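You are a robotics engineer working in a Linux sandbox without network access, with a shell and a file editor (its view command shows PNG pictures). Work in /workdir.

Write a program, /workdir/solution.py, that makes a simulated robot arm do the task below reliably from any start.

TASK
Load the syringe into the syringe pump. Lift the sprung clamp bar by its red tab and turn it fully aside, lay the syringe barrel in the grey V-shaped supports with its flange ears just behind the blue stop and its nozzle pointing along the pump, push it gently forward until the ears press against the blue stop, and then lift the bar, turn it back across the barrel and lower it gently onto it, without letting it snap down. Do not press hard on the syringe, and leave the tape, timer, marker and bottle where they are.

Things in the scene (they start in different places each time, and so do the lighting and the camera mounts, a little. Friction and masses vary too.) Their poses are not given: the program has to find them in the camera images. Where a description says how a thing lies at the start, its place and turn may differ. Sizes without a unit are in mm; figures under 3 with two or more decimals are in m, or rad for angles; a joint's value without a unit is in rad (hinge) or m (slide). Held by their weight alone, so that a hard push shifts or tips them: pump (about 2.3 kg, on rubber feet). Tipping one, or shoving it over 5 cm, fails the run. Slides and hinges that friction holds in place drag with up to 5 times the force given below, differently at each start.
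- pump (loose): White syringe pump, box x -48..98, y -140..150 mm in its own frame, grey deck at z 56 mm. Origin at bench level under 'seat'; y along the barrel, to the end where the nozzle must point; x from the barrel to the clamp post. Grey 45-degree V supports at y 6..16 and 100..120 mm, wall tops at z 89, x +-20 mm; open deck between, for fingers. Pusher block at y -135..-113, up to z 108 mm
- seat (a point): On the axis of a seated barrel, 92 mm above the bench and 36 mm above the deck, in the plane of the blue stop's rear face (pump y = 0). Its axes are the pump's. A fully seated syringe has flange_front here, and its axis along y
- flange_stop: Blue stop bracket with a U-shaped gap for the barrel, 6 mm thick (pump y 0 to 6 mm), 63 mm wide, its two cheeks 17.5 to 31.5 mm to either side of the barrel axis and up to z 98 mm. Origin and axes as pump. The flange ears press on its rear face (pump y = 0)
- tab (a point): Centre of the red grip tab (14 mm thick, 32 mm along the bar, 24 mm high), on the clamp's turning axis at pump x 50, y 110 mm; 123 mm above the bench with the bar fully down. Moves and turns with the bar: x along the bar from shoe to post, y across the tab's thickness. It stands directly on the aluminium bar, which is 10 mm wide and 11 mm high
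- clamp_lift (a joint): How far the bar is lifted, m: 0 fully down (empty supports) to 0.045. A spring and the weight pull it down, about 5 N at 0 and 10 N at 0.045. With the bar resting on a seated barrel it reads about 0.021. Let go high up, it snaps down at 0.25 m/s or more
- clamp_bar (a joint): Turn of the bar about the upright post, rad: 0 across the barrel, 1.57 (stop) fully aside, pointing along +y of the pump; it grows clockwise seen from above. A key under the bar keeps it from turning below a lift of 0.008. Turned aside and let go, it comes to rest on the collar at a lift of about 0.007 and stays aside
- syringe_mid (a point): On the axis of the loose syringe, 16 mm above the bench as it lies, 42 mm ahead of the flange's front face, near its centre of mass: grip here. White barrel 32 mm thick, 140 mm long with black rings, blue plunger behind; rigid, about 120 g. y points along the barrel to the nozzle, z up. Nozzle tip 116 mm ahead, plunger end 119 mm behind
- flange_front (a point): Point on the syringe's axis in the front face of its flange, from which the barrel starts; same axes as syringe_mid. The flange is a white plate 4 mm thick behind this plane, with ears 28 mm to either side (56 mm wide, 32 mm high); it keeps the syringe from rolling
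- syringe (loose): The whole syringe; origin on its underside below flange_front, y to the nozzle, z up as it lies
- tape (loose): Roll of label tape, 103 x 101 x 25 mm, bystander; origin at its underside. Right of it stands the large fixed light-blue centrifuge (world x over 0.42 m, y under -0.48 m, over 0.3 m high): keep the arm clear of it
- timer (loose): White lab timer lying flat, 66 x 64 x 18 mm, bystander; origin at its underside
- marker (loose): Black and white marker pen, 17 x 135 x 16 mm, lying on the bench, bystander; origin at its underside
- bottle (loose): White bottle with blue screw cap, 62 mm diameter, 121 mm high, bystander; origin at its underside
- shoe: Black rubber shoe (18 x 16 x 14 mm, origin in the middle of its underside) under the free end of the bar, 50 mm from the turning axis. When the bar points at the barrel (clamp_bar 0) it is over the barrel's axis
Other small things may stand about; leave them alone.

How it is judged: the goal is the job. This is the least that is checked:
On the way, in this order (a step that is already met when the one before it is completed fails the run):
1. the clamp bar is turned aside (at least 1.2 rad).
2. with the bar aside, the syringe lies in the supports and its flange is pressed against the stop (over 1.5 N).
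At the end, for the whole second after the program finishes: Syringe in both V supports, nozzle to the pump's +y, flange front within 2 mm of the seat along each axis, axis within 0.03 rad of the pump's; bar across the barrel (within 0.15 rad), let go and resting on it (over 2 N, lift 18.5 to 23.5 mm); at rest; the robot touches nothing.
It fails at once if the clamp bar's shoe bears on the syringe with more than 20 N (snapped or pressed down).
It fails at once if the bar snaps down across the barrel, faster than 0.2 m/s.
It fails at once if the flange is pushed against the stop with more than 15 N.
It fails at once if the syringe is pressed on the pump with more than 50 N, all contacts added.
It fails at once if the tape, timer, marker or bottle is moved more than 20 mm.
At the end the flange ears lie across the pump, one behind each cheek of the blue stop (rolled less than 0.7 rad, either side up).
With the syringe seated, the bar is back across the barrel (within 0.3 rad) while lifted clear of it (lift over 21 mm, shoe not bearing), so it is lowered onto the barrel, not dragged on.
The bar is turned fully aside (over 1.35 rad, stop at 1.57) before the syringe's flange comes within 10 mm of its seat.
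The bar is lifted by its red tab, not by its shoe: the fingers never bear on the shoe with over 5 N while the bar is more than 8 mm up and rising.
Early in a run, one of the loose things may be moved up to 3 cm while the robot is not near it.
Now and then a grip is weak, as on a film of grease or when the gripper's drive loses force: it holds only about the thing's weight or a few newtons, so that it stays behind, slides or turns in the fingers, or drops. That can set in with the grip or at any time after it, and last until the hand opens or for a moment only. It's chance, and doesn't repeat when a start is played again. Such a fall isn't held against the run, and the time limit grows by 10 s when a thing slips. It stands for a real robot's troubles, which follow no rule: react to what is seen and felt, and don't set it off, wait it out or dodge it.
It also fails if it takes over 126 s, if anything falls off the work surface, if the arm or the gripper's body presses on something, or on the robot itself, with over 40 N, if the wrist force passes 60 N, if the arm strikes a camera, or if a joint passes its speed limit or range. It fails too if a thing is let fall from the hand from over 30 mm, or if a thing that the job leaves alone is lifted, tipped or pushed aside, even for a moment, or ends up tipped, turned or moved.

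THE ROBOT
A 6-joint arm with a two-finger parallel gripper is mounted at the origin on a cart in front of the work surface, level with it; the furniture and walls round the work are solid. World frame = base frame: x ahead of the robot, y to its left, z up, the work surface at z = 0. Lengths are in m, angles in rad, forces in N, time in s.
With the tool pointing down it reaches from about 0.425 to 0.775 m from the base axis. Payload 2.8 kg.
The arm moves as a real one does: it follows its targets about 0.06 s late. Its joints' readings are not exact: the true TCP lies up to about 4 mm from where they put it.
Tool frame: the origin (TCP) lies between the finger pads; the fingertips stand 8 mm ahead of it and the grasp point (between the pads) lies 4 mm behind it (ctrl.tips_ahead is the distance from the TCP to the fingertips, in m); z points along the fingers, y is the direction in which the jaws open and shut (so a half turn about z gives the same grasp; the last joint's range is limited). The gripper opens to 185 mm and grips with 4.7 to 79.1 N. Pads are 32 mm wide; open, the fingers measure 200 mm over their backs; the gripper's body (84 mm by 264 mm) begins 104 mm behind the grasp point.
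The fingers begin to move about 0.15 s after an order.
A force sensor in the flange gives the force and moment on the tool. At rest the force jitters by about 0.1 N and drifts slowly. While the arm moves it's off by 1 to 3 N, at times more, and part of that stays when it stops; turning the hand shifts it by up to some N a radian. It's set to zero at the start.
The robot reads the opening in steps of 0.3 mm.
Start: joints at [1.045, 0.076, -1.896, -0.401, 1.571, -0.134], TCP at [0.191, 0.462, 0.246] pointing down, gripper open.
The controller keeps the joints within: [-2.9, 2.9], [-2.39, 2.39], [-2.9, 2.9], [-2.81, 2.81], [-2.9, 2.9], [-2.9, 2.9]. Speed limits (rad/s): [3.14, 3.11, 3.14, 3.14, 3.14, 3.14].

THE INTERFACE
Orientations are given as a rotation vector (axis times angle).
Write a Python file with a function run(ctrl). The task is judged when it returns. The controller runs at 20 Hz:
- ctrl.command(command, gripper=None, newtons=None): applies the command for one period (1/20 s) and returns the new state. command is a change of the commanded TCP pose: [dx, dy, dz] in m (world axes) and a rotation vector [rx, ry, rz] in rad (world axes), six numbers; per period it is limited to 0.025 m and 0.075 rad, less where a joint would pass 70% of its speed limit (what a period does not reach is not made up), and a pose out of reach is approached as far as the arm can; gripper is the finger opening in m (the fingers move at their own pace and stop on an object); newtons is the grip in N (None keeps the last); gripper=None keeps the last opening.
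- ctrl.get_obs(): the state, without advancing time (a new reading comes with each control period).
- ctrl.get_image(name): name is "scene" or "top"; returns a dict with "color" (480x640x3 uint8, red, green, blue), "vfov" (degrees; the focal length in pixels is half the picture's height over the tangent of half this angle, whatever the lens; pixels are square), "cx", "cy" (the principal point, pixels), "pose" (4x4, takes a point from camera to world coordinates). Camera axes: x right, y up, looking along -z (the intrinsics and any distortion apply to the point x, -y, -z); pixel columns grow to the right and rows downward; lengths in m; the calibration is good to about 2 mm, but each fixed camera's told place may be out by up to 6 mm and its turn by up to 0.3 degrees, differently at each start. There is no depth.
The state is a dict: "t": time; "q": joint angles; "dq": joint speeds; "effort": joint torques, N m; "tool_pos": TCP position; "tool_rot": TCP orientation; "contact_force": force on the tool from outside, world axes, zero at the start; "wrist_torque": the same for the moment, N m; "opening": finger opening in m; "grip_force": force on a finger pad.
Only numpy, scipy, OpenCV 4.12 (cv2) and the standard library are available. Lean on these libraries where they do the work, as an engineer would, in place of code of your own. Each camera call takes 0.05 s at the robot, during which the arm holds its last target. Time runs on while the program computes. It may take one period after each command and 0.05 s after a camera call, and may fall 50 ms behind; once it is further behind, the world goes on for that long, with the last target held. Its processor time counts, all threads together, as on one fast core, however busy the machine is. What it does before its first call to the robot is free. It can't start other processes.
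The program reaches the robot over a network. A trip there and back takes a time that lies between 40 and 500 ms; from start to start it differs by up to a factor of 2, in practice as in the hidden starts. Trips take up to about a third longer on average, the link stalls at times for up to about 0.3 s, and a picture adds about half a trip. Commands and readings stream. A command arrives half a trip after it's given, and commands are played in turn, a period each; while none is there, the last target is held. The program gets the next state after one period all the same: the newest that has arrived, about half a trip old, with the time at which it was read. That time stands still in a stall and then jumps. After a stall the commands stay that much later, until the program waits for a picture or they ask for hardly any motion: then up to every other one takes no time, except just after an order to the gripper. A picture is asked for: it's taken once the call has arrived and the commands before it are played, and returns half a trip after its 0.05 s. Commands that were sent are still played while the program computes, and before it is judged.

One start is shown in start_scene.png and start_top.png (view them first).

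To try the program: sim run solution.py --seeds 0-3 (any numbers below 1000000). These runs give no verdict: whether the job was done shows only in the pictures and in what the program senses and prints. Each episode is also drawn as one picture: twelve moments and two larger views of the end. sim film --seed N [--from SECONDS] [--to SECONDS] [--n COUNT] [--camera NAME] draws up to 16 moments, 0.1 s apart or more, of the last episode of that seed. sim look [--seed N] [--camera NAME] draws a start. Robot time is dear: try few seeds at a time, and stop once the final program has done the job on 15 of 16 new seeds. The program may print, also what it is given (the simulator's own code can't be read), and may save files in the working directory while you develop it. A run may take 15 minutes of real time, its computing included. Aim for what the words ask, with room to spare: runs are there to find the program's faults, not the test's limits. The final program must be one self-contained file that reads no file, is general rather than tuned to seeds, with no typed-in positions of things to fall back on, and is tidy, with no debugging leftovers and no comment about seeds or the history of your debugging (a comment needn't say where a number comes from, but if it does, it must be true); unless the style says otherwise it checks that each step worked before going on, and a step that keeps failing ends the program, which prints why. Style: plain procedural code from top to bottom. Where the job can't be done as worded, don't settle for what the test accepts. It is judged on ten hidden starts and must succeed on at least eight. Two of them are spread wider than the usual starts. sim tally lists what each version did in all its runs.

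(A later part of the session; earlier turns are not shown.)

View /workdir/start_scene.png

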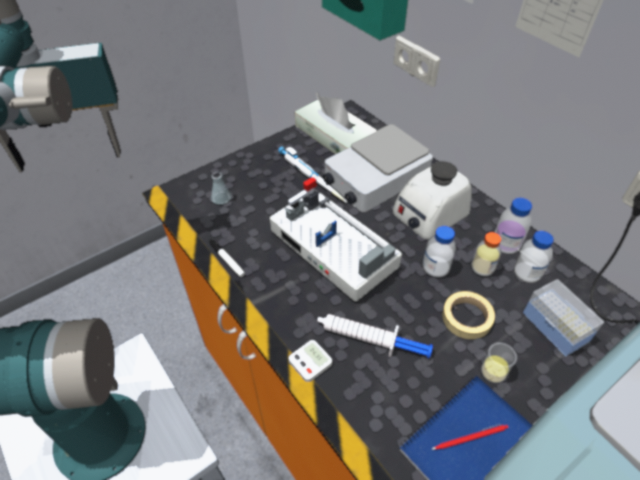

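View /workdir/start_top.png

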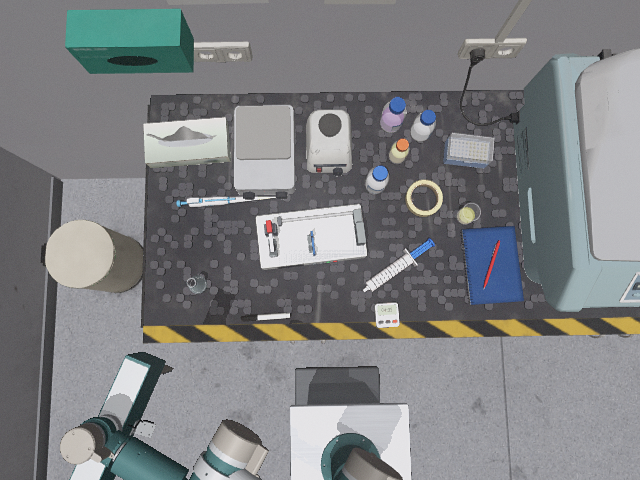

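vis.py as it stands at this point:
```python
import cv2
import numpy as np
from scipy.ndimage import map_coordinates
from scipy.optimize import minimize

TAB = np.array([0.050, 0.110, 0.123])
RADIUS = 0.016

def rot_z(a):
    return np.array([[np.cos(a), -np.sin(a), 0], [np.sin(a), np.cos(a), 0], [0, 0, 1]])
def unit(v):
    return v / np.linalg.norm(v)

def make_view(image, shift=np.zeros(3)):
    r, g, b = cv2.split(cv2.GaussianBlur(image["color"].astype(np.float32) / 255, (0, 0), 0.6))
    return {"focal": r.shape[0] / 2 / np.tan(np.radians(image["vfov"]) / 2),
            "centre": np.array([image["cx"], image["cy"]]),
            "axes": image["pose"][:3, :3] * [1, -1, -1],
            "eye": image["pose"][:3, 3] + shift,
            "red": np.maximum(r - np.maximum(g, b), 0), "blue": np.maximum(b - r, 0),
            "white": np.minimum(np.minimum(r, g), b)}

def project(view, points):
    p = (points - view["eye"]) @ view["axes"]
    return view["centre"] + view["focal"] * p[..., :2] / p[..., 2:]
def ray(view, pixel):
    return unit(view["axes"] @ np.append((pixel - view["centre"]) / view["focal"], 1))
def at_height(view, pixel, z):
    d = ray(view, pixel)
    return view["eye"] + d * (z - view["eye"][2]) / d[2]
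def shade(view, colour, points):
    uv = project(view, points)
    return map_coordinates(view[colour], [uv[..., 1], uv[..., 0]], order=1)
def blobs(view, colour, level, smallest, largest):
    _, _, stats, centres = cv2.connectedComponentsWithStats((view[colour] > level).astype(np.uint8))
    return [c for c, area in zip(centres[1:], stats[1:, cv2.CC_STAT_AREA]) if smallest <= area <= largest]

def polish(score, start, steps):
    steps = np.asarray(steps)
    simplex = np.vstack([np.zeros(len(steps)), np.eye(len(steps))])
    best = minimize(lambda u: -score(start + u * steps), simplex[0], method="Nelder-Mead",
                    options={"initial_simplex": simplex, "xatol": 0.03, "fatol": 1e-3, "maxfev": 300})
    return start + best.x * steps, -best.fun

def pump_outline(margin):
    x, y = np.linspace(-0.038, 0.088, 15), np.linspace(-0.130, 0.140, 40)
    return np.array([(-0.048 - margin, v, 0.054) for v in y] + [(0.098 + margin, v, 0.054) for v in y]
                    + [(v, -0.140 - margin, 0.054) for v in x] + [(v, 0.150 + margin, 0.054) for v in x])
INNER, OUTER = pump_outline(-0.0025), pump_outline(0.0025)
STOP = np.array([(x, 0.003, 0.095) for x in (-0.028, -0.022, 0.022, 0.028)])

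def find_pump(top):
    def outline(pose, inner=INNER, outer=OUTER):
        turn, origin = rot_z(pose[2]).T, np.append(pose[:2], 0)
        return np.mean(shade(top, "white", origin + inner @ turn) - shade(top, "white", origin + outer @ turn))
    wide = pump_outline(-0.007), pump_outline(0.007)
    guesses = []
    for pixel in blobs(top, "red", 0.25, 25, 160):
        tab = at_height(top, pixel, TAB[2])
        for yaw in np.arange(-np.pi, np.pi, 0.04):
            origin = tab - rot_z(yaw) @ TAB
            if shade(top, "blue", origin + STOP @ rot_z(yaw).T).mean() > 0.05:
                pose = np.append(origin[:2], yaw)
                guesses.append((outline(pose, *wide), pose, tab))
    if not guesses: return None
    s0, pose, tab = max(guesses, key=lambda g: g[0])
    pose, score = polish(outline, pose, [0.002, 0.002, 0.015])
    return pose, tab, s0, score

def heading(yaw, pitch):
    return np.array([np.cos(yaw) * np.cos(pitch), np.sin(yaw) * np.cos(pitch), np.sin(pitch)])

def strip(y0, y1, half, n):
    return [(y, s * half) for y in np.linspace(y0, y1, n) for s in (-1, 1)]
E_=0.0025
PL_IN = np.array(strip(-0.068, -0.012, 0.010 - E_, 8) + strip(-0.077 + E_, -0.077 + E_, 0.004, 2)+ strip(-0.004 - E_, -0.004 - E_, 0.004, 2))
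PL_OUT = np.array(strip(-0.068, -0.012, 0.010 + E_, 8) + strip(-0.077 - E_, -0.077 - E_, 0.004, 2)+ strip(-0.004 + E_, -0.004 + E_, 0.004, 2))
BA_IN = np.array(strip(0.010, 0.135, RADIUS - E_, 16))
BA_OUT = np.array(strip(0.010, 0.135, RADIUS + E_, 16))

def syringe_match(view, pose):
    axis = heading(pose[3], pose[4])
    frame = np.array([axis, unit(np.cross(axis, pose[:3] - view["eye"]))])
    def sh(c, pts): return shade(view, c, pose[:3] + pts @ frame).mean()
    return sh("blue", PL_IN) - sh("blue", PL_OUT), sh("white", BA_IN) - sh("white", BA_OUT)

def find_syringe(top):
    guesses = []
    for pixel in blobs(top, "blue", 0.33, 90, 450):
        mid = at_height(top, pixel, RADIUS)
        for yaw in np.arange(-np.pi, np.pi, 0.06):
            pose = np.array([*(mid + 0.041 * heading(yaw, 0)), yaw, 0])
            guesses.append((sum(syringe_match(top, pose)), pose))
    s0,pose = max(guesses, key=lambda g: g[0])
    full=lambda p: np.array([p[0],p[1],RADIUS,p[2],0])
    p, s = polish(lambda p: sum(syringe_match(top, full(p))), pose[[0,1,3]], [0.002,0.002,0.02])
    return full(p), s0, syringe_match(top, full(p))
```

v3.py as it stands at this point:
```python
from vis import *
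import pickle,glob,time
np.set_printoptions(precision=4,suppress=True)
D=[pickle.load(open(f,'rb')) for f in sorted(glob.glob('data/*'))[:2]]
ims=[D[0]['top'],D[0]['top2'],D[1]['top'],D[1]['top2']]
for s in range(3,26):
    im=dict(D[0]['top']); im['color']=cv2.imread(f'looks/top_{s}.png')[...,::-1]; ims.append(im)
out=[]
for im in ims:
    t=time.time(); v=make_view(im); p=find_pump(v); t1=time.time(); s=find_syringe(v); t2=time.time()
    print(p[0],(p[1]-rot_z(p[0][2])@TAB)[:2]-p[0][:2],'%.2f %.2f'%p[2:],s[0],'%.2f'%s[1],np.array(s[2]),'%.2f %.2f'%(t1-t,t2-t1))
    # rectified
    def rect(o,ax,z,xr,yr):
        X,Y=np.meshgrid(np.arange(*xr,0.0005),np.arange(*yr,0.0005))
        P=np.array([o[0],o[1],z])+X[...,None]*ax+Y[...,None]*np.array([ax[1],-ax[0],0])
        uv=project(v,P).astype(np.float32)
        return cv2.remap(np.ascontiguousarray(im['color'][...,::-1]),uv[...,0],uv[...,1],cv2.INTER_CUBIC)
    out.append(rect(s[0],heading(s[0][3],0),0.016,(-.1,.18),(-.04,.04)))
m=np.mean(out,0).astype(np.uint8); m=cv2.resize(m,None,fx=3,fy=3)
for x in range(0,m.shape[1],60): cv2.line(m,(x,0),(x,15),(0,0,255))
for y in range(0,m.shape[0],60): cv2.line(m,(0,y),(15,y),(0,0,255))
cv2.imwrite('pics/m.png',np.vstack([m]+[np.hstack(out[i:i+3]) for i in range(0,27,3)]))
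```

```bash
cd /workdir; cat > solution.py <<'E'
"""Load a syringe into a syringe pump and close the clamp on it.

The cameras give the layout to about a centimetre. The hand then feels for the red tab, which
fixes the pump in the arm's own coordinates and corrects both cameras. Readings arrive late, so
every contact is made at a creep. Lengths are in m, angles in rad, forces in N.
"""
from types import SimpleNamespace

import cv2
import numpy as np
from scipy.ndimage import map_coordinates
from scipy.optimize import minimize
from scipy.spatial.transform import Rotation

# The pump, in its own frame.
TAB = np.array([0.050, 0.110, 0.123])
TAB_LENGTH, TAB_THICKNESS, TAB_HEIGHT = 0.032, 0.014, 0.024
SEAT_HEIGHT = 0.092
BAR_ASIDE, BAR_ACROSS = 1.555, 0.01         # just short of the ends of the bar's turn
LIFT_ON_COLLAR, LIFT_ON_BARREL = 0.007, 0.021
LIFT_TO_TURN = 0.007                        # how far above its next rest the bar is turned
PUMP_PARTS = np.array([                     # x from, x to, y from, y to, top
    [-0.048, 0.098, -0.140, 0.150, 0.056],  # body
    [-0.032, 0.032, 0.000, 0.006, 0.098],   # stop
    [-0.020, 0.020, 0.006, 0.016, 0.089],   # rear support
    [-0.020, 0.020, 0.100, 0.120, 0.089],   # front support
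    [-0.025, 0.085, -0.135, -0.113, 0.108],  # pusher block
    [0.062, 0.082, -0.113, 0.095, 0.076],   # lead screw
    [0.032, 0.068, 0.092, 0.170, 0.142]])   # post, with the bar aside

# The syringe, measured along its axis from the flange's front face.
RADIUS, FLANGE_THICKNESS, PLUNGER_END = 0.016, 0.004, -0.077
GRIP_AHEAD = 0.052                          # near the centre of mass, pads clear of the supports
LAY_GAP = 0.010                             # between flange and stop when it is laid down

# The arm.
PERIOD = 0.05
LAG = 0.7                                   # s, allowance for a command to show in the readings
PAD_HALF_WIDTH = 0.016
SENSOR_TO_PADS = 0.25
FLEX = 0.075e-3                             # m/N, sideways give that the joints do not report
LIGHT_GRIP, SYRINGE_GRIP, TAB_GRIP = 4.7, 18.0, 25.0
TRAVEL_HEIGHT, CARRY_HEIGHT = 0.19, 0.145
PARK = np.array([0.36, 0.45, 0.21])         # leaves both cameras a clear view of the bench
YAW_RANGE = 2.7                             # either side of the arm's bearing
UP = np.array([0.0, 0.0, 1.0])
TRIES = 4


# ---------------------------------------------------------------- geometry

def wrap(angle):
    return (angle + np.pi) % (2 * np.pi) - np.pi


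def unit(vectors):
    return vectors / np.linalg.norm(vectors, axis=-1, keepdims=True)


def turn(yaw):
    return Rotation.from_euler("z", yaw).as_matrix()


def heading(yaw, pitch=0.0):
    yaw, pitch = np.broadcast_arrays(yaw, pitch)
    return np.stack([np.cos(yaw) * np.cos(pitch), np.sin(yaw) * np.cos(pitch), np.sin(pitch)], -1)


def from_pump(pump, points):
    return pump.tab + (np.asarray(points) - TAB) @ turn(pump.yaw).T


def to_pump(pump, points):
    return TAB + (points - pump.tab) @ turn(pump.yaw)


# ---------------------------------------------------------------- arm

def tick(rig, change=(0, 0, 0, 0), opening=None, newtons=None):
    """Change the commanded pose (x, y, z, yaw; the hand always points down) for one period."""
    rig.pose = rig.pose + change
    return rig.ctrl.command([*change[:3], 0, 0, change[3]], opening, newtons)


def hold(rig, seconds, newtons=None):
    return [tick(rig, newtons=newtons) for _ in range(round(seconds / PERIOD))]


def read_pose(rig, obs):
    yaw = Rotation.from_rotvec(obs["tool_rot"]).as_euler("ZYX")[0]
    return np.append(obs["tool_pos"] - rig.height_error * UP, rig.pose[3] + wrap(yaw - rig.pose[3]))


def mean_force(readings):
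    """Force on the fingers. Its level part comes from the moment, which is far less noisy."""
    moment = np.mean([obs["wrist_torque"] for obs in readings], axis=0)
    vertical = np.mean([obs["contact_force"][2] for obs in readings])
    return np.array([-moment[1] / SENSOR_TO_PADS, moment[0] / SENSOR_TO_PADS, vertical])


def rest_force(rig):
    return mean_force(hold(rig, 0.2))


def settle(rig, alarm=lambda obs: False):
    """Wait until the readings show the arm at rest at its target, or until the alarm goes."""
    for _ in range(round(2.5 / PERIOD)):
        obs = tick(rig)
        error = read_pose(rig, obs) - rig.pose
        arrived = np.linalg.norm(error[:3]) < 0.004 and abs(error[3]) < 0.02
        if alarm(obs) or (arrived and np.abs(obs["dq"]).max() < 0.015):
            return obs
    if not arrived:
        raise RuntimeError(f"the arm stays {np.round(error, 3)} off its target")
    return obs


def move(rig, point, yaw=None, speed=0.33, spin=1.3, opening=None, wait=True,
         alarm=lambda obs: False):
    """Go smoothly along a straight line; stop early if alarm(reading). Returns the last reading."""
    way = np.append(point, rig.pose[3] if yaw is None else yaw) - rig.pose
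    length = np.linalg.norm(way[:3])
    seconds = max(np.pi / 2 * length / speed, np.pi / 2 * abs(way[3]) / spin,
                  np.sqrt(4 * length), 2 * PERIOD)
    progress = (1 - np.cos(np.linspace(0, np.pi, int(np.ceil(seconds / PERIOD)) + 1))) / 2
    for share in np.diff(progress):
        obs = tick(rig, way * share, opening)
        opening = None
        if alarm(obs):
            return obs
    return settle(rig, alarm) if wait else obs


def rise(rig, height, speed=0.25, **options):
    return move(rig, np.append(rig.pose[:2], height), speed=speed, wait=False, **options)


def creep(rig, direction, reach, speed, free, limit):
    """Advance until the force against the hand, less `free`, is over `limit` and stays so at rest.

    Returns the position where that began and the force at rest, or None if nothing was met.
    """
    def resistance(readings):
        return (free - mean_force(readings)) @ direction

    step = np.append(direction * speed * PERIOD, 0)
    obs, fresh = tick(rig), True
    while reach > 0:
        if resistance([obs]) > limit or reach <= speed * PERIOD:
            readings = hold(rig, LAG)
            if resistance(readings[-3:]) > limit:
                first = next(o for o in [obs] + readings if resistance([o]) > limit)
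                return read_pose(rig, first)[:3], resistance(readings[-3:])
            fresh = True
        # Stand still while the link stalls, so that commands do not pile up unseen.
        before, obs = obs, tick(rig, step * fresh)
        reach -= speed * PERIOD * fresh
        fresh = obs["t"] > before["t"]
    return None


def close_jaws(rig, newtons):
    """Close until the fingers have stopped on something. Returns the last few readings."""
    readings = [tick(rig, opening=0.0, newtons=newtons)]
    for _ in range(round(2.2 / PERIOD)):
        readings.append(tick(rig))
        last = readings[-4:]
        if min(o["grip_force"] for o in last) > 0.6 * newtons and last[-1]["t"] > last[0]["t"] + 0.1 \
                and np.ptp([o["opening"] for o in last]) < 0.0004:
            break
    return readings[-3:]


def open_jaws(rig, opening):
    obs = tick(rig, opening=opening)
    for _ in range(round(2.5 / PERIOD)):
        if obs["opening"] > opening - 0.006:
            return
        obs = tick(rig)
    raise RuntimeError("the fingers do not open")


def park(rig):
    rise(rig, max(rig.pose[2], TRAVEL_HEIGHT))
    move(rig, PARK, np.clip(rig.pose[3], -1.7, 1.7), wait=False)


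# ---------------------------------------------------------------- cameras

def look(rig, name):
    """Take a picture. Returns the corrected camera and the picture's red, blue and white parts."""
    image = rig.ctrl.get_image(name)
    r, g, b = cv2.split(cv2.GaussianBlur(image["color"].astype(np.float32) / 255, (0, 0), 0.6))
    return SimpleNamespace(
        name=name, focal=r.shape[0] / 2 / np.tan(np.radians(image["vfov"]) / 2),
        centre=np.array([image["cx"], image["cy"]]), axes=image["pose"][:3, :3] * [1, -1, -1],
        eye=image["pose"][:3, 3] + rig.camera_shift[name],
        red=np.maximum(r - np.maximum(g, b), 0) / (r + 0.1), blue=np.maximum(b - r, 0),
        white=np.minimum(np.minimum(r, g), b))


def project(view, points):
    local = (points - view.eye) @ view.axes
    return view.centre + view.focal * local[..., :2] / local[..., 2:]


def at_height(view, pixel, height):
    ray = view.axes @ np.append((pixel - view.centre) / view.focal, 1)
    return view.eye + np.multiply.outer((height - view.eye[2]) / ray[2], ray)


def shade(view, colour, points):
    pixels = project(view, points)
    return map_coordinates(colour, [pixels[..., 1], pixels[..., 0]], order=1)


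def blobs(mask, smallest, largest):
    _, _, stats, centres = cv2.connectedComponentsWithStats(mask.astype(np.uint8))
    areas = stats[1:, cv2.CC_STAT_AREA]
    return centres[1:][(areas >= smallest) & (areas <= largest)]


def polish(score, start, steps):
    """Climb to the nearest peak of `score`."""
    simplex = np.vstack([np.zeros(len(steps)), np.eye(len(steps))])
    best = minimize(lambda u: -score(start + u * steps), simplex[0], method="Nelder-Mead",
                    options={"initial_simplex": simplex, "xatol": 0.05, "fatol": 1e-3, "maxfev": 250})
    return start + best.x * steps


def tab_pixel(view, near):
    """Centre of the red tab in a picture, given a point within a few centimetres of it."""
    expected = project(view, near)
    found = blobs(view.red > 0.3, 25, 260)
    found = found[np.linalg.norm(found - expected, axis=1) < 25]
    if not len(found):
        raise RuntimeError(f"the red tab is not to be seen in the {view.name} camera")
    return min(found, key=lambda pixel: np.linalg.norm(pixel - expected))


def correct_camera(rig, view, tab):
    """Shift a camera across its line of sight so that it sees the tab at the point `tab`."""
    miss = tab - at_height(view, tab_pixel(view, tab), tab[2])
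    sight = unit(tab - view.eye)
    shift = miss - sight * (miss @ sight)
    rig.camera_shift[view.name] = rig.camera_shift[view.name] + shift
    view.eye = view.eye + shift


def pump_edge_contrast(top, tab, yaws, margin, offsets):
    """For each yaw about the tab, how well the pump's four edges show against the dark bench."""
    contrast = 0
    for start, end, outward, weight in (((0.098, -0.13), (0.098, 0.14), (1, 0), 0.5),
                                        ((-0.048, -0.13), (-0.048, 0.14), (-1, 0), 0.1),
                                        ((-0.038, 0.15), (0.088, 0.15), (0, 1), 0.2),
                                        ((-0.038, -0.14), (0.088, -0.14), (0, -1), 0.2)):
        edge = np.linspace((*start, 0.055), (*end, 0.055), 40) - TAB
        across = np.add.outer([-margin, margin], offsets)[..., None, None] * [*outward, 0]
        points = tab + np.einsum("yij,sonj->syoni", turn(yaws), edge + across)
        inside, outside = shade(top, top.white, points).mean(axis=-1)
        contrast = contrast + weight * (inside - outside).max(axis=-1)
    return contrast


def find_pump_yaw(top, tab):
    """The pump's yaw if its tab is at `tab`, and how well the picture agrees."""
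    yaws = np.arange(-np.pi, np.pi, 0.04)
    stop = np.linspace((-0.028, 0.003, 0.09), (0.028, 0.003, 0.09), 8) - TAB
    scores = pump_edge_contrast(top, tab, yaws, 0.008, [0]) \
        + shade(top, top.blue, tab + np.einsum("yij,nj->yni", turn(yaws), stop)).mean(axis=-1)
    return yaws[scores.argmax()], scores.max()


def refine_pump_yaw(top, tab, yaw):
    yaws = yaw + np.arange(-0.06, 0.06, 0.002)
    return yaws[pump_edge_contrast(top, tab, yaws, 0.002, np.arange(-0.009, 0.009, 0.00075)).argmax()]


def find_pump(top):
    """The pump with its bar down, as the position of its tab and its yaw; None if not seen."""
    tabs = [at_height(top, pixel, TAB[2]) for pixel in blobs(top.red > 0.3, 25, 160)]
    fits = [(*find_pump_yaw(top, tab), tab) for tab in tabs]
    yaw, score, tab = max(fits, key=lambda fit: fit[1], default=(0, 0, None))
    if score < 0.3:
        return None
    return SimpleNamespace(tab=tab, yaw=refine_pump_yaw(top, tab, yaw))


def syringe_contrast(view, flange, axis, margin=0.0025):
    """How well the outlines of plunger and barrel show, for one pose of the syringe or many."""
    flange, axis = flange[..., None, :], axis[..., None, :]
    sight = unit(flange - view.eye)
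    side = unit(np.cross(axis, sight))
    forward = np.cross(sight, side)
    slant = np.abs(np.sum(axis * sight, axis=-1, keepdims=True))

    def edge(colour, points, outward):
        return (shade(view, colour, points - margin * outward)
                - shade(view, colour, points + margin * outward)).mean(axis=-1)

    def flanks(colour, first, last, half_width):
        along = np.repeat(np.linspace(first, last, 10), 2)[:, None]
        outward = np.tile([1, -1], 10)[:, None] * side
        return edge(colour, flange + along * axis + half_width * outward, outward)

    across = np.array([[-0.004], [0.0], [0.004]]) * side
    thumb_rim = flange + PLUNGER_END * axis - 0.014 * slant * forward + across
    plunger_root = flange - FLANGE_THICKNESS * axis + across
    plunger = 0.6 * flanks(view.blue, -0.066, -0.014, 0.0095) \
        + 0.25 * edge(view.blue, thumb_rim, -forward) + 0.15 * edge(view.blue, plunger_root, forward)
    return plunger, flanks(view.white, 0.010, 0.135, RADIUS)


def find_syringe(top, scene):
    """The syringe, wherever it lies: its flange point and its axis; None if not seen."""
    def score(pose, views=(top, scene), margin=0.0025):
        axis = heading(pose[..., 3], pose[..., 4])
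        return sum(sum(syringe_contrast(view, pose[..., :3], axis, margin)) for view in views)

    # Try every heading and tilt about each blue patch, at the height where both cameras see blue.
    angles = np.stack(np.meshgrid(np.arange(-np.pi, np.pi, 0.08), np.arange(-0.6, 0.61, 0.15)), -1)
    angles = angles.reshape(-1, 2)
    guesses, seen = [], []
    for pixel in [p for level in (0.4, 0.3, 0.2) for p in blobs(top.blue > level, 90, 420)]:
        line = at_height(top, pixel, np.arange(0.0, 0.15, 0.002))
        blue = shade(scene, scene.blue, line)
        if blue.max() > 0.15 and all(np.linalg.norm(pixel - other) > 2 for other in seen):
            seen.append(pixel)
            middle = np.average(line, axis=0, weights=np.maximum(blue - 0.6 * blue.max(), 0))
            guesses.append(np.hstack([middle + 0.042 * heading(*angles.T), angles]))
    if not guesses:
        return None
    guesses = np.vstack(guesses)
    pose = guesses[score(guesses, margin=0.005).argmax()]
    pose = polish(score, pose, np.array([0.002, 0.002, 0.003, 0.03, 0.05]))
    on_bench = pose[2] < RADIUS + 0.018 and abs(pose[4]) < 0.14
    if on_bench:
        # Its height is known there, so the overhead camera alone places it best.
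        def lying(flat):
            return np.array([flat[0], flat[1], RADIUS, flat[2], 0.0])
        start = at_height(top, project(top, pose[:3]), RADIUS)
        pose = lying(polish(lambda flat: score(lying(flat), [top]), np.append(start[:2], pose[3]),
                            np.array([0.002, 0.002, 0.02])))
    if score(pose, [top]) < 0.15:
        return None
    return SimpleNamespace(flange=pose[:3], yaw=pose[3], axis=heading(*pose[3:]), on_bench=on_bench)


def ears_lie_flat(top, syringe):
    """Whether the ears of a syringe on the bench stand out to both sides of its barrel."""
    side = unit(np.cross(syringe.axis, UP))
    along = np.linspace(-0.010, 0.006, 9)[:, None] * syringe.axis
    ears = [shade(top, top.white, syringe.flange + along + offset * side) for offset in (-0.024, 0.024)]
    return min(np.ptp(ear) for ear in ears) > 0.15


def plunger_offset(views, pump, flange):
    """How far ahead of and above `flange` the syringe is, judged by its plunger; None if not seen."""
    axis = turn(pump.yaw)[:, 1]

    def score(offset):
        points = flange + offset @ np.array([axis, UP])
        return sum(syringe_contrast(view, points, axis)[0] for view in views)

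    grid = np.stack(np.meshgrid(*[np.arange(-0.03, 0.03, 0.002)] * 2), -1).reshape(-1, 2)
    offset = polish(score, grid[score(grid).argmax()], np.array([0.001, 0.001]))
    return offset if score(offset) > 0.12 else None


def update_pump(rig, pump, scene, top):
    """With the bar aside and the pump in plain view, follow any shift of it."""
    tab = pump.tab + LIFT_ON_COLLAR * UP
    seen = at_height(scene, tab_pixel(scene, tab), tab[2])
    if np.linalg.norm(seen - tab) > 0.003:
        print(f"the pump has moved {1000 * np.linalg.norm(seen - tab):.0f} mm")
        tab = seen
    pump.tab = tab - LIFT_ON_COLLAR * UP
    correct_camera(rig, top, tab)
    pump.yaw = refine_pump_yaw(top, pump.tab, find_pump_yaw(top, pump.tab)[0])


# ---------------------------------------------------------------- the clamp

def tab_grip_point(pump, lift):
    return pump.tab + (lift + 0.002) * UP


def feel_tab(rig, pump, width):
    """Use the jaws as a caliper: they stall on the tab's nearer face, which gives its middle."""
    free = rest_force(rig)
    readings = close_jaws(rig, LIGHT_GRIP)
    jaws = turn(rig.pose[3])[:, 1]
    push = (mean_force(readings) - free) @ jaws
    slack = readings[-1]["opening"] - width
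    if slack < -0.003:
        raise RuntimeError("the fingers closed without meeting the tab")
    middle = read_pose(rig, readings[-1])[:3] + jaws * (np.sign(push) * max(slack, 0) / 2 + FLEX * push)
    pump.tab = pump.tab + jaws * ((middle - pump.tab) @ jaws)
    return free


def locate_pump(rig):
    """Find the pump by eye, then its tab by touch. Leaves the open jaws round the tab."""
    for attempt in range(TRIES):
        if attempt:
            park(rig)
        before = look(rig, "scene")
        pump = find_pump(look(rig, "top"))
        if pump is None:
            print("no pump in the picture")
            continue
        move(rig, pump.tab + 0.055 * UP, pump.yaw + np.pi / 2, opening=0.0, wait=False)
        scene = look(rig, "scene")
        if np.linalg.norm(tab_pixel(scene, pump.tab) - tab_pixel(before, pump.tab)) > 1.2:
            print("the pump has moved")
            continue

        on_top = pump.tab + (TAB_HEIGHT / 2 + rig.ctrl.tips_ahead) * UP
        obs = move(rig, on_top + 0.006 * UP, speed=0.07)
        rig.pose = read_pose(rig, obs)
        touch = creep(rig, -UP, 0.014, 0.003, rest_force(rig), 3.0)
        if touch is None:
            print("the fingers missed the tab")
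            continue
        rig.height_error = touch[0][2] - on_top[2]
        rig.pose[2] -= rig.height_error
        rise(rig, on_top[2] + 0.005)
        open_jaws(rig, 0.07)

        move(rig, tab_grip_point(pump, 0), speed=0.07)
        feel_tab(rig, pump, TAB_LENGTH)
        tick(rig, opening=0.07)
        hold(rig, 0.3)
        move(rig, tab_grip_point(pump, 0), pump.yaw)
        return pump, scene
    raise RuntimeError("the pump's tab could not be found")


def grip_tab(rig, pump, lift):
    """Centre the jaws on the tab and squeeze it. Returns the force reading with the hand free."""
    free = feel_tab(rig, pump, TAB_THICKNESS)
    if np.linalg.norm((pump.tab - rig.pose[:3])[:2]) > 0.0007:
        tick(rig, opening=0.04)
        hold(rig, 0.2)
        move(rig, tab_grip_point(pump, lift), speed=0.02, wait=False)
    tick(rig, opening=0.0, newtons=TAB_GRIP)
    hold(rig, 0.6)
    return free


def raise_and_turn(rig, pump, free, lift, goal):
    """Raise the gripped bar to `lift` and turn it towards `goal`. Returns the angle it got to."""
    spring = 5 + 5 * lift / 0.045
    point, angle = tab_grip_point(pump, lift), pump.yaw - rig.pose[3]
    twist = move(rig, point, speed=0.03)["wrist_torque"][2]

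    def amiss(readings, share):
        pull = (free - mean_force(readings))[2]
        return pull < share * spring or abs(readings[-1]["wrist_torque"][2] - twist) > 0.45 \
            or abs(readings[-1]["opening"] - TAB_THICKNESS) > 0.002

    readings = hold(rig, 0.2)
    for _ in range(TRIES):
        if amiss(readings[-4:], 0.7):
            # Back to where the trouble began, which also takes any strain off a jammed bar.
            move(rig, point, pump.yaw - angle, spin=0.9)
            break
        obs = move(rig, point, pump.yaw - goal, spin=0.9, alarm=lambda o: amiss([o], 0.45))
        angle = pump.yaw - read_pose(rig, obs)[3]
        if not amiss([obs], 0.45):
            break
        readings = hold(rig, LAG + 0.2)
    return pump.yaw - rig.pose[3]


def seen_lift(scene, pump):
    """How far the bar is lifted, from where its tab shows in the scene camera."""
    low = project(scene, pump.tab)
    per_metre = (project(scene, pump.tab + 0.02 * UP) - low) / 0.02
    return (tab_pixel(scene, pump.tab) - low) @ per_metre / (per_metre @ per_metre)


def swing_bar(rig, pump, lift, goal, rest, lowering_speed, first_view=None):
    """With the open jaws round the tab, lift the bar, turn it to `goal` and lower it to `rest`.

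    Leaves the hand above the tab and returns a picture of the result.
    """
    for _ in range(TRIES):
        free = grip_tab(rig, pump, lift)
        if first_view is not None:
            correct_camera(rig, first_view, pump.tab)
            first_view = None
        angle = raise_and_turn(rig, pump, free, rest + LIFT_TO_TURN, goal)
        # The bar is down once the spring pulls on the hand with less than 3.5 N.
        if creep(rig, -UP, rest + LIFT_TO_TURN + 0.004, lowering_speed, free, -3.5) is None:
            raise RuntimeError("the bar does not come to rest")
        open_jaws(rig, 0.04)
        rise(rig, TRAVEL_HEIGHT + rest)
        scene = look(rig, "scene")
        lift = seen_lift(scene, pump)
        print(f"bar at {angle:.2f} rad, lift {1000 * lift:.0f} mm")
        if abs(angle - goal) < 0.05 and abs(lift - rest) < 0.004:
            return scene
        print("the bar slipped or stuck; gripping it again")
        lift = np.clip(lift, 0, LIFT_ON_BARREL)
        move(rig, tab_grip_point(pump, lift), speed=0.1)
    raise RuntimeError(f"the bar could not be turned to {goal:.2f} rad")


def open_clamp(rig, pump, lift, first_view=None):
    scene = swing_bar(rig, pump, lift, BAR_ASIDE, LIFT_ON_COLLAR, 0.003, first_view)
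    correct_camera(rig, scene, pump.tab + LIFT_ON_COLLAR * UP)


def close_clamp(rig, pump):
    """Bring the bar down on the barrel. Returns whether the syringe is still seated after it."""
    seat = from_pump(pump, (0, 0, SEAT_HEIGHT))
    move(rig, np.append(pump.tab[:2], TRAVEL_HEIGHT), pump.yaw - BAR_ASIDE, opening=0.04, wait=False)
    before = plunger_offset([look(rig, "scene")], pump, seat)
    move(rig, tab_grip_point(pump, LIFT_ON_COLLAR), speed=0.1)
    scene = swing_bar(rig, pump, LIFT_ON_COLLAR, BAR_ACROSS, LIFT_ON_BARREL, 0.0015)
    after = plunger_offset([scene], pump, seat)
    if before is None or after is None:
        return False
    return np.linalg.norm(np.diff(project(scene, seat + np.array([before, after]) @ np.array(
        [turn(pump.yaw)[:, 1], UP])), axis=0)) < 0.6


# ---------------------------------------------------------------- the syringe

def hand_yaw(point, yaw):
    """The hand's yaw that equals `yaw` and is nearest the middle of the last joint's range."""
    bearing = np.arctan2(point[1], point[0]) - 0.13
    return bearing + wrap(yaw - bearing), abs(wrap(yaw - bearing)) < YAW_RANGE


def choose_yaws(rig, point, yaw, goal_point, goal_yaw):
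    """Hand yaws to pick a syringe up and to put it down, of the two grasps half a turn apart."""
    options = []
    for flip in (0, np.pi):
        (pick, can_pick), (put, can_put) = hand_yaw(point, yaw + flip), hand_yaw(goal_point, goal_yaw + flip)
        effort = abs(pick - rig.pose[3]) + 2 * abs(put - pick) + abs(put + np.pi / 2)
        options.append((not (can_pick and can_put), effort, pick, put))
    return min(options)[2:]


def choose_grip(pump, syringe):
    """How far ahead of the flange the fingers best fit round the barrel, clear of the pump."""
    side = unit(np.cross(syringe.axis, UP))
    fingers = np.array([along * heading(syringe.yaw) + across * side
                        for along in np.linspace(-0.019, 0.019, 9)
                        for across in (-0.032, -0.024, -0.017, 0.017, 0.024, 0.032)])

    def cost(ahead):
        x, y, z = to_pump(pump, syringe.flange + ahead * syringe.axis + fingers - 0.011 * UP).T[..., None]
        x0, x1, y0, y1, top = PUMP_PARTS.T
        return np.sum((x > x0) & (x < x1) & (y > y0) & (y < y1) & (z < top)) + abs(ahead - GRIP_AHEAD)

    return min(GRIP_AHEAD + np.arange(-0.030, 0.075, 0.005), key=cost)


def lost(obs):
    return obs["opening"] < 2 * RADIUS - 0.002


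def pick_up(rig, syringe, ahead, yaw):
    """Grip the barrel `ahead` of the flange and lift it. Returns whether it came along."""
    point = syringe.flange + ahead * syringe.axis
    move(rig, np.append(point[:2], TRAVEL_HEIGHT), yaw, opening=0.047, wait=False)
    if syringe.on_bench:
        move(rig, point, speed=0.2)
    else:
        move(rig, point + 0.026 * UP, speed=0.2)
        if creep(rig, -UP, 0.026, 0.008, rest_force(rig), 4.0) is not None:
            rise(rig, rig.pose[2] + 0.005)
    obs = close_jaws(rig, SYRINGE_GRIP)[-1]
    if abs(obs["opening"] - 2 * RADIUS) > 0.002 or obs["grip_force"] < 0.6 * SYRINGE_GRIP:
        open_jaws(rig, 0.047)
        return False
    return not lost(rise(rig, max(CARRY_HEIGHT, point[2] + 0.06), speed=0.2, alarm=lost))


def put_back(rig, point, yaw):
    """Set the syringe down on the bench, gripping lightly so that it can level itself."""
    if not lost(move(rig, np.append(point[:2], rig.pose[2]), yaw, speed=0.25, wait=False, alarm=lost)):
        move(rig, point + 0.06 * UP, speed=0.12)
        free = mean_force(hold(rig, 0.2, LIGHT_GRIP))
        move(rig, point + 0.002 * UP, speed=0.04, alarm=lambda o: (mean_force([o]) - free)[2] > 15)
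    open_jaws(rig, 0.047)


def tip_over(rig, syringe):
    """Nudge the upper ear of a syringe that stands on its other ear, so that it lies flat."""
    yaw, reachable = hand_yaw(syringe.flange, syringe.yaw)
    side = unit(np.cross(syringe.axis, UP))
    start = syringe.flange + 0.036 * UP - 0.034 * side
    move(rig, np.append(start[:2], TRAVEL_HEIGHT), yaw if reachable else wrap(yaw + np.pi),
         opening=0.0, wait=False)
    move(rig, start + 0.004 * UP, speed=0.2, wait=False)
    move(rig, start + 0.004 * UP + 0.045 * side, speed=0.05, wait=False)


def carry_to_pump(rig, pump, yaw):
    """Bring the syringe above the supports. Returns whether it is still held as it was gripped."""
    # The turn ends behind the stop, where the syringe cannot sweep into the clamp.
    if lost(move(rig, from_pump(pump, (0, -0.07, CARRY_HEIGHT)), yaw, speed=0.25, wait=False, alarm=lost)):
        return False
    height = SEAT_HEIGHT + 0.04
    if lost(move(rig, from_pump(pump, (0, GRIP_AHEAD - LAY_GAP, height)), wait=False, alarm=lost)):
        return False
    hold(rig, 0.1)
    offset = plunger_offset([look(rig, "scene"), look(rig, "top")], pump,
                            from_pump(pump, (0, -LAY_GAP, height)))
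    return offset is not None and abs(offset[0]) < 0.006 and abs(offset[1]) < 0.008


def lay_down(rig, pump):
    """Lower the barrel into the supports and let go. The light grip caps the force on it."""
    def above(gap):
        return from_pump(pump, (0, GRIP_AHEAD - LAY_GAP, SEAT_HEIGHT + gap))

    move(rig, above(0.012), speed=0.06)
    free = mean_force(hold(rig, 0.2, LIGHT_GRIP))
    move(rig, above(0.002), speed=0.015, wait=False)
    creep(rig, -UP, 0.006, 0.0015, free, 2.0)
    open_jaws(rig, 0.044)
    rise(rig, SEAT_HEIGHT + 0.04)


def gap_to_stop(views, pump):
    """The gap between flange and stop if the syringe lies in the supports behind it, else None."""
    offset = plunger_offset(views, pump, from_pump(pump, (0, -LAY_GAP, SEAT_HEIGHT)))
    if offset is None or abs(offset[1]) > 0.005 or offset[0] > LAY_GAP + 0.003:
        return None
    return LAY_GAP - offset[0]


def push_home(rig, pump, gap):
    """Straddle the plunger and push on both ears. Returns whether they pressed on the stop."""
    def behind(distance, height=SEAT_HEIGHT):
        return from_pump(pump, (0, -distance - FLANGE_THICKNESS - PAD_HALF_WIDTH, height))

    yaw = pump.yaw + np.copysign(np.pi / 2, rig.pose[3])
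    move(rig, behind(gap + 0.009, rig.pose[2]), yaw, opening=0.032, wait=False)
    move(rig, behind(gap + 0.009), speed=0.08)
    free = rest_force(rig)
    forward = turn(pump.yaw)[:, 1]
    move(rig, behind(0.003), speed=0.015, alarm=lambda o: (free - mean_force([o])) @ forward > 2.5)
    touch = creep(rig, forward, 0.008, 0.0015, free, 2.5)
    move(rig, rig.pose[:3] - 0.008 * forward, speed=0.03, wait=False)
    rise(rig, TRAVEL_HEIGHT)
    if touch is None:
        return False
    beyond = (touch[0] - behind(0)) @ forward
    print(f"flange pressed with {touch[1]:.1f} N, {1000 * beyond:+.1f} mm from where the stop should be")
    return abs(beyond - 0.001) < 0.003


def load_syringe(rig, pump):
    """With the bar aside, bring the syringe from wherever it lies to its seat."""
    home = None
    for _ in range(TRIES + 2):
        park(rig)
        scene, top = look(rig, "scene"), look(rig, "top")
        update_pump(rig, pump, scene, top)
        syringe = find_syringe(top, scene)
        if syringe is None:
            print("no syringe in the pictures")
            continue
        home = home or syringe
        gap = gap_to_stop([scene, top], pump)

        if gap is None:
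            if syringe.on_bench and not ears_lie_flat(top, syringe):
                print("the syringe stands on an ear; tipping it over")
                tip_over(rig, syringe)
                continue
            ahead = GRIP_AHEAD if syringe.on_bench else choose_grip(pump, syringe)
            grip, spot = (s.flange + ahead * s.axis for s in (syringe, home))
            goal = (pump.tab, pump.yaw + np.pi / 2) if syringe.on_bench else (spot, home.yaw)
            pick_yaw, put_yaw = choose_yaws(rig, grip, syringe.yaw, *goal)
            if not pick_up(rig, syringe, ahead, pick_yaw):
                print("the syringe did not come with the hand")
                continue
            if not syringe.on_bench:
                print("returning the fallen syringe to the bench for a proper grip")
                put_back(rig, spot, put_yaw)
                continue
            if not carry_to_pump(rig, pump, put_yaw):
                print("the syringe slipped on the way")
                if not lost(hold(rig, LAG)[-1]):
                    move(rig, from_pump(pump, (0, -0.07, CARRY_HEIGHT + 0.02)), wait=False)
                    put_back(rig, grip, pick_yaw)
                continue
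            lay_down(rig, pump)
            gap = gap_to_stop([look(rig, "scene"), look(rig, "top")], pump)
            if gap is None:
                print("the syringe does not lie in the supports")
                continue

        if push_home(rig, pump, gap):
            return
        print("the flange did not meet the stop")
    raise RuntimeError("the syringe could not be seated")


# ---------------------------------------------------------------- the job

def run(ctrl):
    rig = SimpleNamespace(ctrl=ctrl, pose=np.zeros(4), height_error=0.0,
                          camera_shift={"top": np.zeros(3), "scene": np.zeros(3)})
    rig.pose = read_pose(rig, ctrl.get_obs())
    try:
        pump, scene = locate_pump(rig)
        open_clamp(rig, pump, 0.0, scene)
        for attempt in range(2):
            if attempt:
                print("closing the clamp disturbed the syringe; starting over")
                move(rig, tab_grip_point(pump, LIFT_ON_BARREL), speed=0.1)
                open_clamp(rig, pump, LIFT_ON_BARREL)
            load_syringe(rig, pump)
            if close_clamp(rig, pump):
                print("done: the syringe is seated and clamped")
                return
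        raise RuntimeError("the syringe does not stay seated under the clamp")
    except RuntimeError as reason:
        print(f"stopped: {reason}")
E
cat > t1.py <<'E'
from solution import *
import pickle,time,glob
np.set_printoptions(precision=4,suppress=True)
class C:
    def get_image(s,n): return s.im
c=C(); rig=SimpleNamespace(ctrl=c,camera_shift={'top':np.zeros(3),'scene':np.zeros(3)})
def V(im,n): c.im=im; return look(rig,n)
D=[pickle.load(open(f,'rb')) for f in sorted(glob.glob('data/*'))[:2]]
if __name__=='__main__':
  for s in range(3,26):
    im=dict(D[0]['top']); im['color']=cv2.imread(f'looks/top_{s}.png')[...,::-1]; v=V(im,'top')
    t=time.time(); p=find_pump(v); t=time.time()-t
    print(s,p, sorted([round(find_pump_yaw(v,at_height(v,x,.123))[1],2) for x in blobs(v.red>0.3,25,160)]),round(t,2))
  L,I=pickle.load(open('e2.pkl','rb'))
  pump=find_pump(V(I[1][2],'top')); print(pump)
  pump.tab=pump.tab+turn(pump.yaw)@[0.00096,-0.00481,0]
  correct_camera(rig,V(I[2][2],'scene'),pump.tab); print(rig.camera_shift)
  for k in (0,2,3,4,13,15): print('lift',k,seen_lift(V(I[k][2],'scene'),pump))
  correct_camera(rig,V(I[3][2],'scene'),pump.tab+UP*0.007)
  sc,top=V(I[4][2],'scene'),V(I[5][2],'top'); update_pump(rig,pump,sc,top); print(pump,rig.camera_shift)
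  t=time.time(); s=find_syringe(top,sc); print(s,time.time()-t,ears_lie_flat(top,s),gap_to_stop([sc,top],pump))
  for a,b,y,z in ((6,7,-.122,.145),(8,9,-.009,.135),(10,11,-.009,.092),(13,14,0,.092),(15,16,0,.092)):
    sc,top=V(I[a][2],'scene'),V(I[b][2],'top'); f=from_pump(pump,(0,y,z))
    print(a,[plunger_offset(v,pump,f) for v in ([sc],[sc,top])], [syringe_contrast(v,f,turn(pump.yaw)[:,1]) for v in (sc,top)])
    s=find_syringe(top,sc)
    if s: print('   general',to_pump(pump,s.flange),s.axis@turn(pump.yaw))
  T=np.array([l[2]['t'] for l in L]); print('repeat share',np.mean(np.diff(T)==0))
E
python3 t1.py
```

```text
3 namespace(tab=array([0.5653, 0.3157, 0.123 ]), yaw=np.float64(-0.1535926535897904)) [np.float32(0.11), np.float32(0.33), np.float32(0.74)] 0.12
4 namespace(tab=array([0.5488, 0.2837, 0.123 ]), yaw=np.float64(0.028407346410209755)) [np.float32(0.13), np.float32(0.33), np.float32(0.96)] 0.1
5 namespace(tab=array([0.5698, 0.3609, 0.123 ]), yaw=np.float64(-0.1615926535897904)) [np.float32(0.16), np.float32(0.35), np.float32(0.77)] 0.11
6 namespace(tab=array([0.5283, 0.351 , 0.123 ]), yaw=np.float64(-0.08959265358979035)) [np.float32(0.14), np.float32(0.34), np.float32(0.85)] 0.11
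7 namespace(tab=array([0.4917, 0.2502, 0.123 ]), yaw=np.float64(-0.08959265358979035)) [np.float32(0.13), np.float32(0.29), np.float32(0.73)] 0.16
8 namespace(tab=array([0.601, 0.274, 0.123]), yaw=np.float64(-0.11559265358979037)) [np.float32(0.14), np.float32(0.34), np.float32(0.85)] 0.12
9 namespace(tab=array([0.4763, 0.2625, 0.123 ]), yaw=np.float64(0.12040734641020984)) [np.float32(0.13), np.float32(0.35), np.float32(0.78)] 0.11
10 namespace(tab=array([0.5888, 0.2225, 0.123 ]), yaw=np.float64(0.0804073464102098)) [np.float32(0.23), np.float32(0.32), np.float32(0.78)] 0.11
11 namespace(tab=array([0.6014, 0.152 , 0.123 ]), yaw=np.float64(-0.1335926535897904)) [np.float32(0.11), np.float32(0.32), np.float32(0.71)] 0.11
12 namespace(tab=array([0.5348, 0.2894, 0.123 ]), yaw=np.float64(-0.21159265358979046)) [np.float32(0.34), np.float32(0.89)] 0.1
13 namespace(tab=array([0.5966, 0.2664, 0.123 ]), yaw=np.float64(-0.17759265358979043)) [np.float32(0.3), np.float32(0.33), np.float32(0.86)] 0.1
14 namespace(tab=array([0.6233, 0.2116, 0.123 ]), yaw=np.float64(-0.09159265358979035)) [np.float32(0.15), np.float32(0.31), np.float32(0.76)] 0.1
15 namespace(tab=array([0.5515, 0.1394, 0.123 ]), yaw=np.float64(0.15040734641020986)) [np.float32(0.33), np.float32(0.88)] 0.1
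16 namespace(tab=array([0.5705, 0.2543, 0.123 ]), yaw=np.float64(-0.19359265358979044)) [np.float32(0.16), np.float32(0.3), np.float32(0.69)] 0.1
17 namespace(tab=array([0.5634, 0.2668, 0.123 ]), yaw=np.float64(-0.07559265358979034)) [np.float32(0.15), np.float32(0.33), np.float32(0.84)] 0.1
18 namespace(tab=array([0.6001, 0.3347, 0.123 ]), yaw=np.float64(-0.051592653589790316)) [np.float32(0.12), np.float32(0.28), np.float32(0.64)] 0.11
19 namespace(tab=array([0.5122, 0.2871, 0.123 ]), yaw=np.float64(-0.17559265358979043)) [np.float32(0.12), np.float32(0.32), np.float32(0.8)] 0.1
20 namespace(tab=array([0.5952, 0.2777, 0.123 ]), yaw=np.float64(-0.17359265358979042)) [np.float32(0.29), np.float32(0.33), np.float32(0.73)] 0.11
21 namespace(tab=array([0.4945, 0.3832, 0.123 ]), yaw=np.float64(0.008407346410209737)) [np.float32(0.11), np.float32(0.31), np.float32(0.78)] 0.11
22 namespace(tab=array([0.5512, 0.1526, 0.123 ]), yaw=np.float64(-0.20359265358979045)) [np.float32(0.14), np.float32(0.31), np.float32(0.76)] 0.11
23 namespace(tab=array([0.5142, 0.2702, 0.123 ]), yaw=np.float64(0.028407346410209755)) [np.float32(0.33), np.float32(0.35), np.float32(0.84)] 0.1
24 namespace(tab=array([0.5995, 0.2627, 0.123 ]), yaw=np.float64(-0.20359265358979045)) [np.float32(0.09), np.float32(0.31), np.float32(0.76)] 0.1
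25 namespace(tab=array([0.5521, 0.248 , 0.123 ]), yaw=np.float64(-0.017592653589790286)) [np.float32(0.17), np.float32(0.31), np.float32(0.86)] 0.1
namespace(tab=array([0.5812, 0.2377, 0.123 ]), yaw=np.float64(0.1804073464102099))
{'top': array([0., 0., 0.]), 'scene': array([-0.0057,  0.0018, -0.0016])}
lift 0 0.00050620684701569
lift 2 -5.995576828964684e-06
lift 3 0.00727287468483233
lift 4 0.007631236794675679
lift 13 0.006898449115659277
lift 15 0.021833057744492467
namespace(tab=array([0.583 , 0.2331, 0.123 ]), yaw=np.float64(0.17440734641020988)) {'top': array([ 0.0016, -0.0054, -0.0004]), 'scene': array([-0.0059,  0.0017, -0.0018])}
namespace(flange=array([ 0.5142, -0.2285,  0.016 ]), yaw=np.float64(2.971899759864292), axis=array([-0.9856,  0.1689,  0.    ]), on_bench=np.True_) 0.33858394622802734 True None
6 [array([ 0.0002, -0.0018]), array([-0.0017, -0.0017])] [(np.float32(0.41408324), np.float32(0.042109206)), (np.float32(0.33132735), np.float32(0.03167761))]
   general [-0.0017 -0.1238  0.148 ] [-0.016   0.9965  0.0817]
8 [array([ 0.0062, -0.0055]), array([-0.0017, -0.0047])] [(np.float32(0.19074216), np.float32(0.06617086)), (np.float32(0.37552288), np.float32(0.032643016))]
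   general [-0.0033 -0.0908  0.1437] [-0.0546 -0.9653  0.2554]
10 [array([ 0.004 , -0.0029]), array([-0.0006, -0.0016])] [(np.float32(0.26040596), np.float32(0.002185346)), (np.float32(0.08614648), np.float32(0.041903123))]
   general [ 0.256  -0.3795  0.148 ] [-0.6687  0.477   0.5703]
13 [array([ 0.0039, -0.001 ]), array([0.0009, 0.0001])] [(np.float32(0.33502752), np.float32(0.1515769)), (np.float32(0.42070615), np.float32(-0.0049948124))]
   general [0.0004 0.0006 0.0911] [ 0.0323  0.9984 -0.0466]
15 [array([ 0.0044, -0.0016]), array([0.0009, 0.0002])] [(np.float32(0.28363407), np.float32(0.01811021)), (np.float32(0.42543253), np.float32(-0.060374916))]
   general [-0.0131 -0.0101  0.1139] [-0.2977  0.7781  0.5531]
repeat share 0.024303497332542976
```

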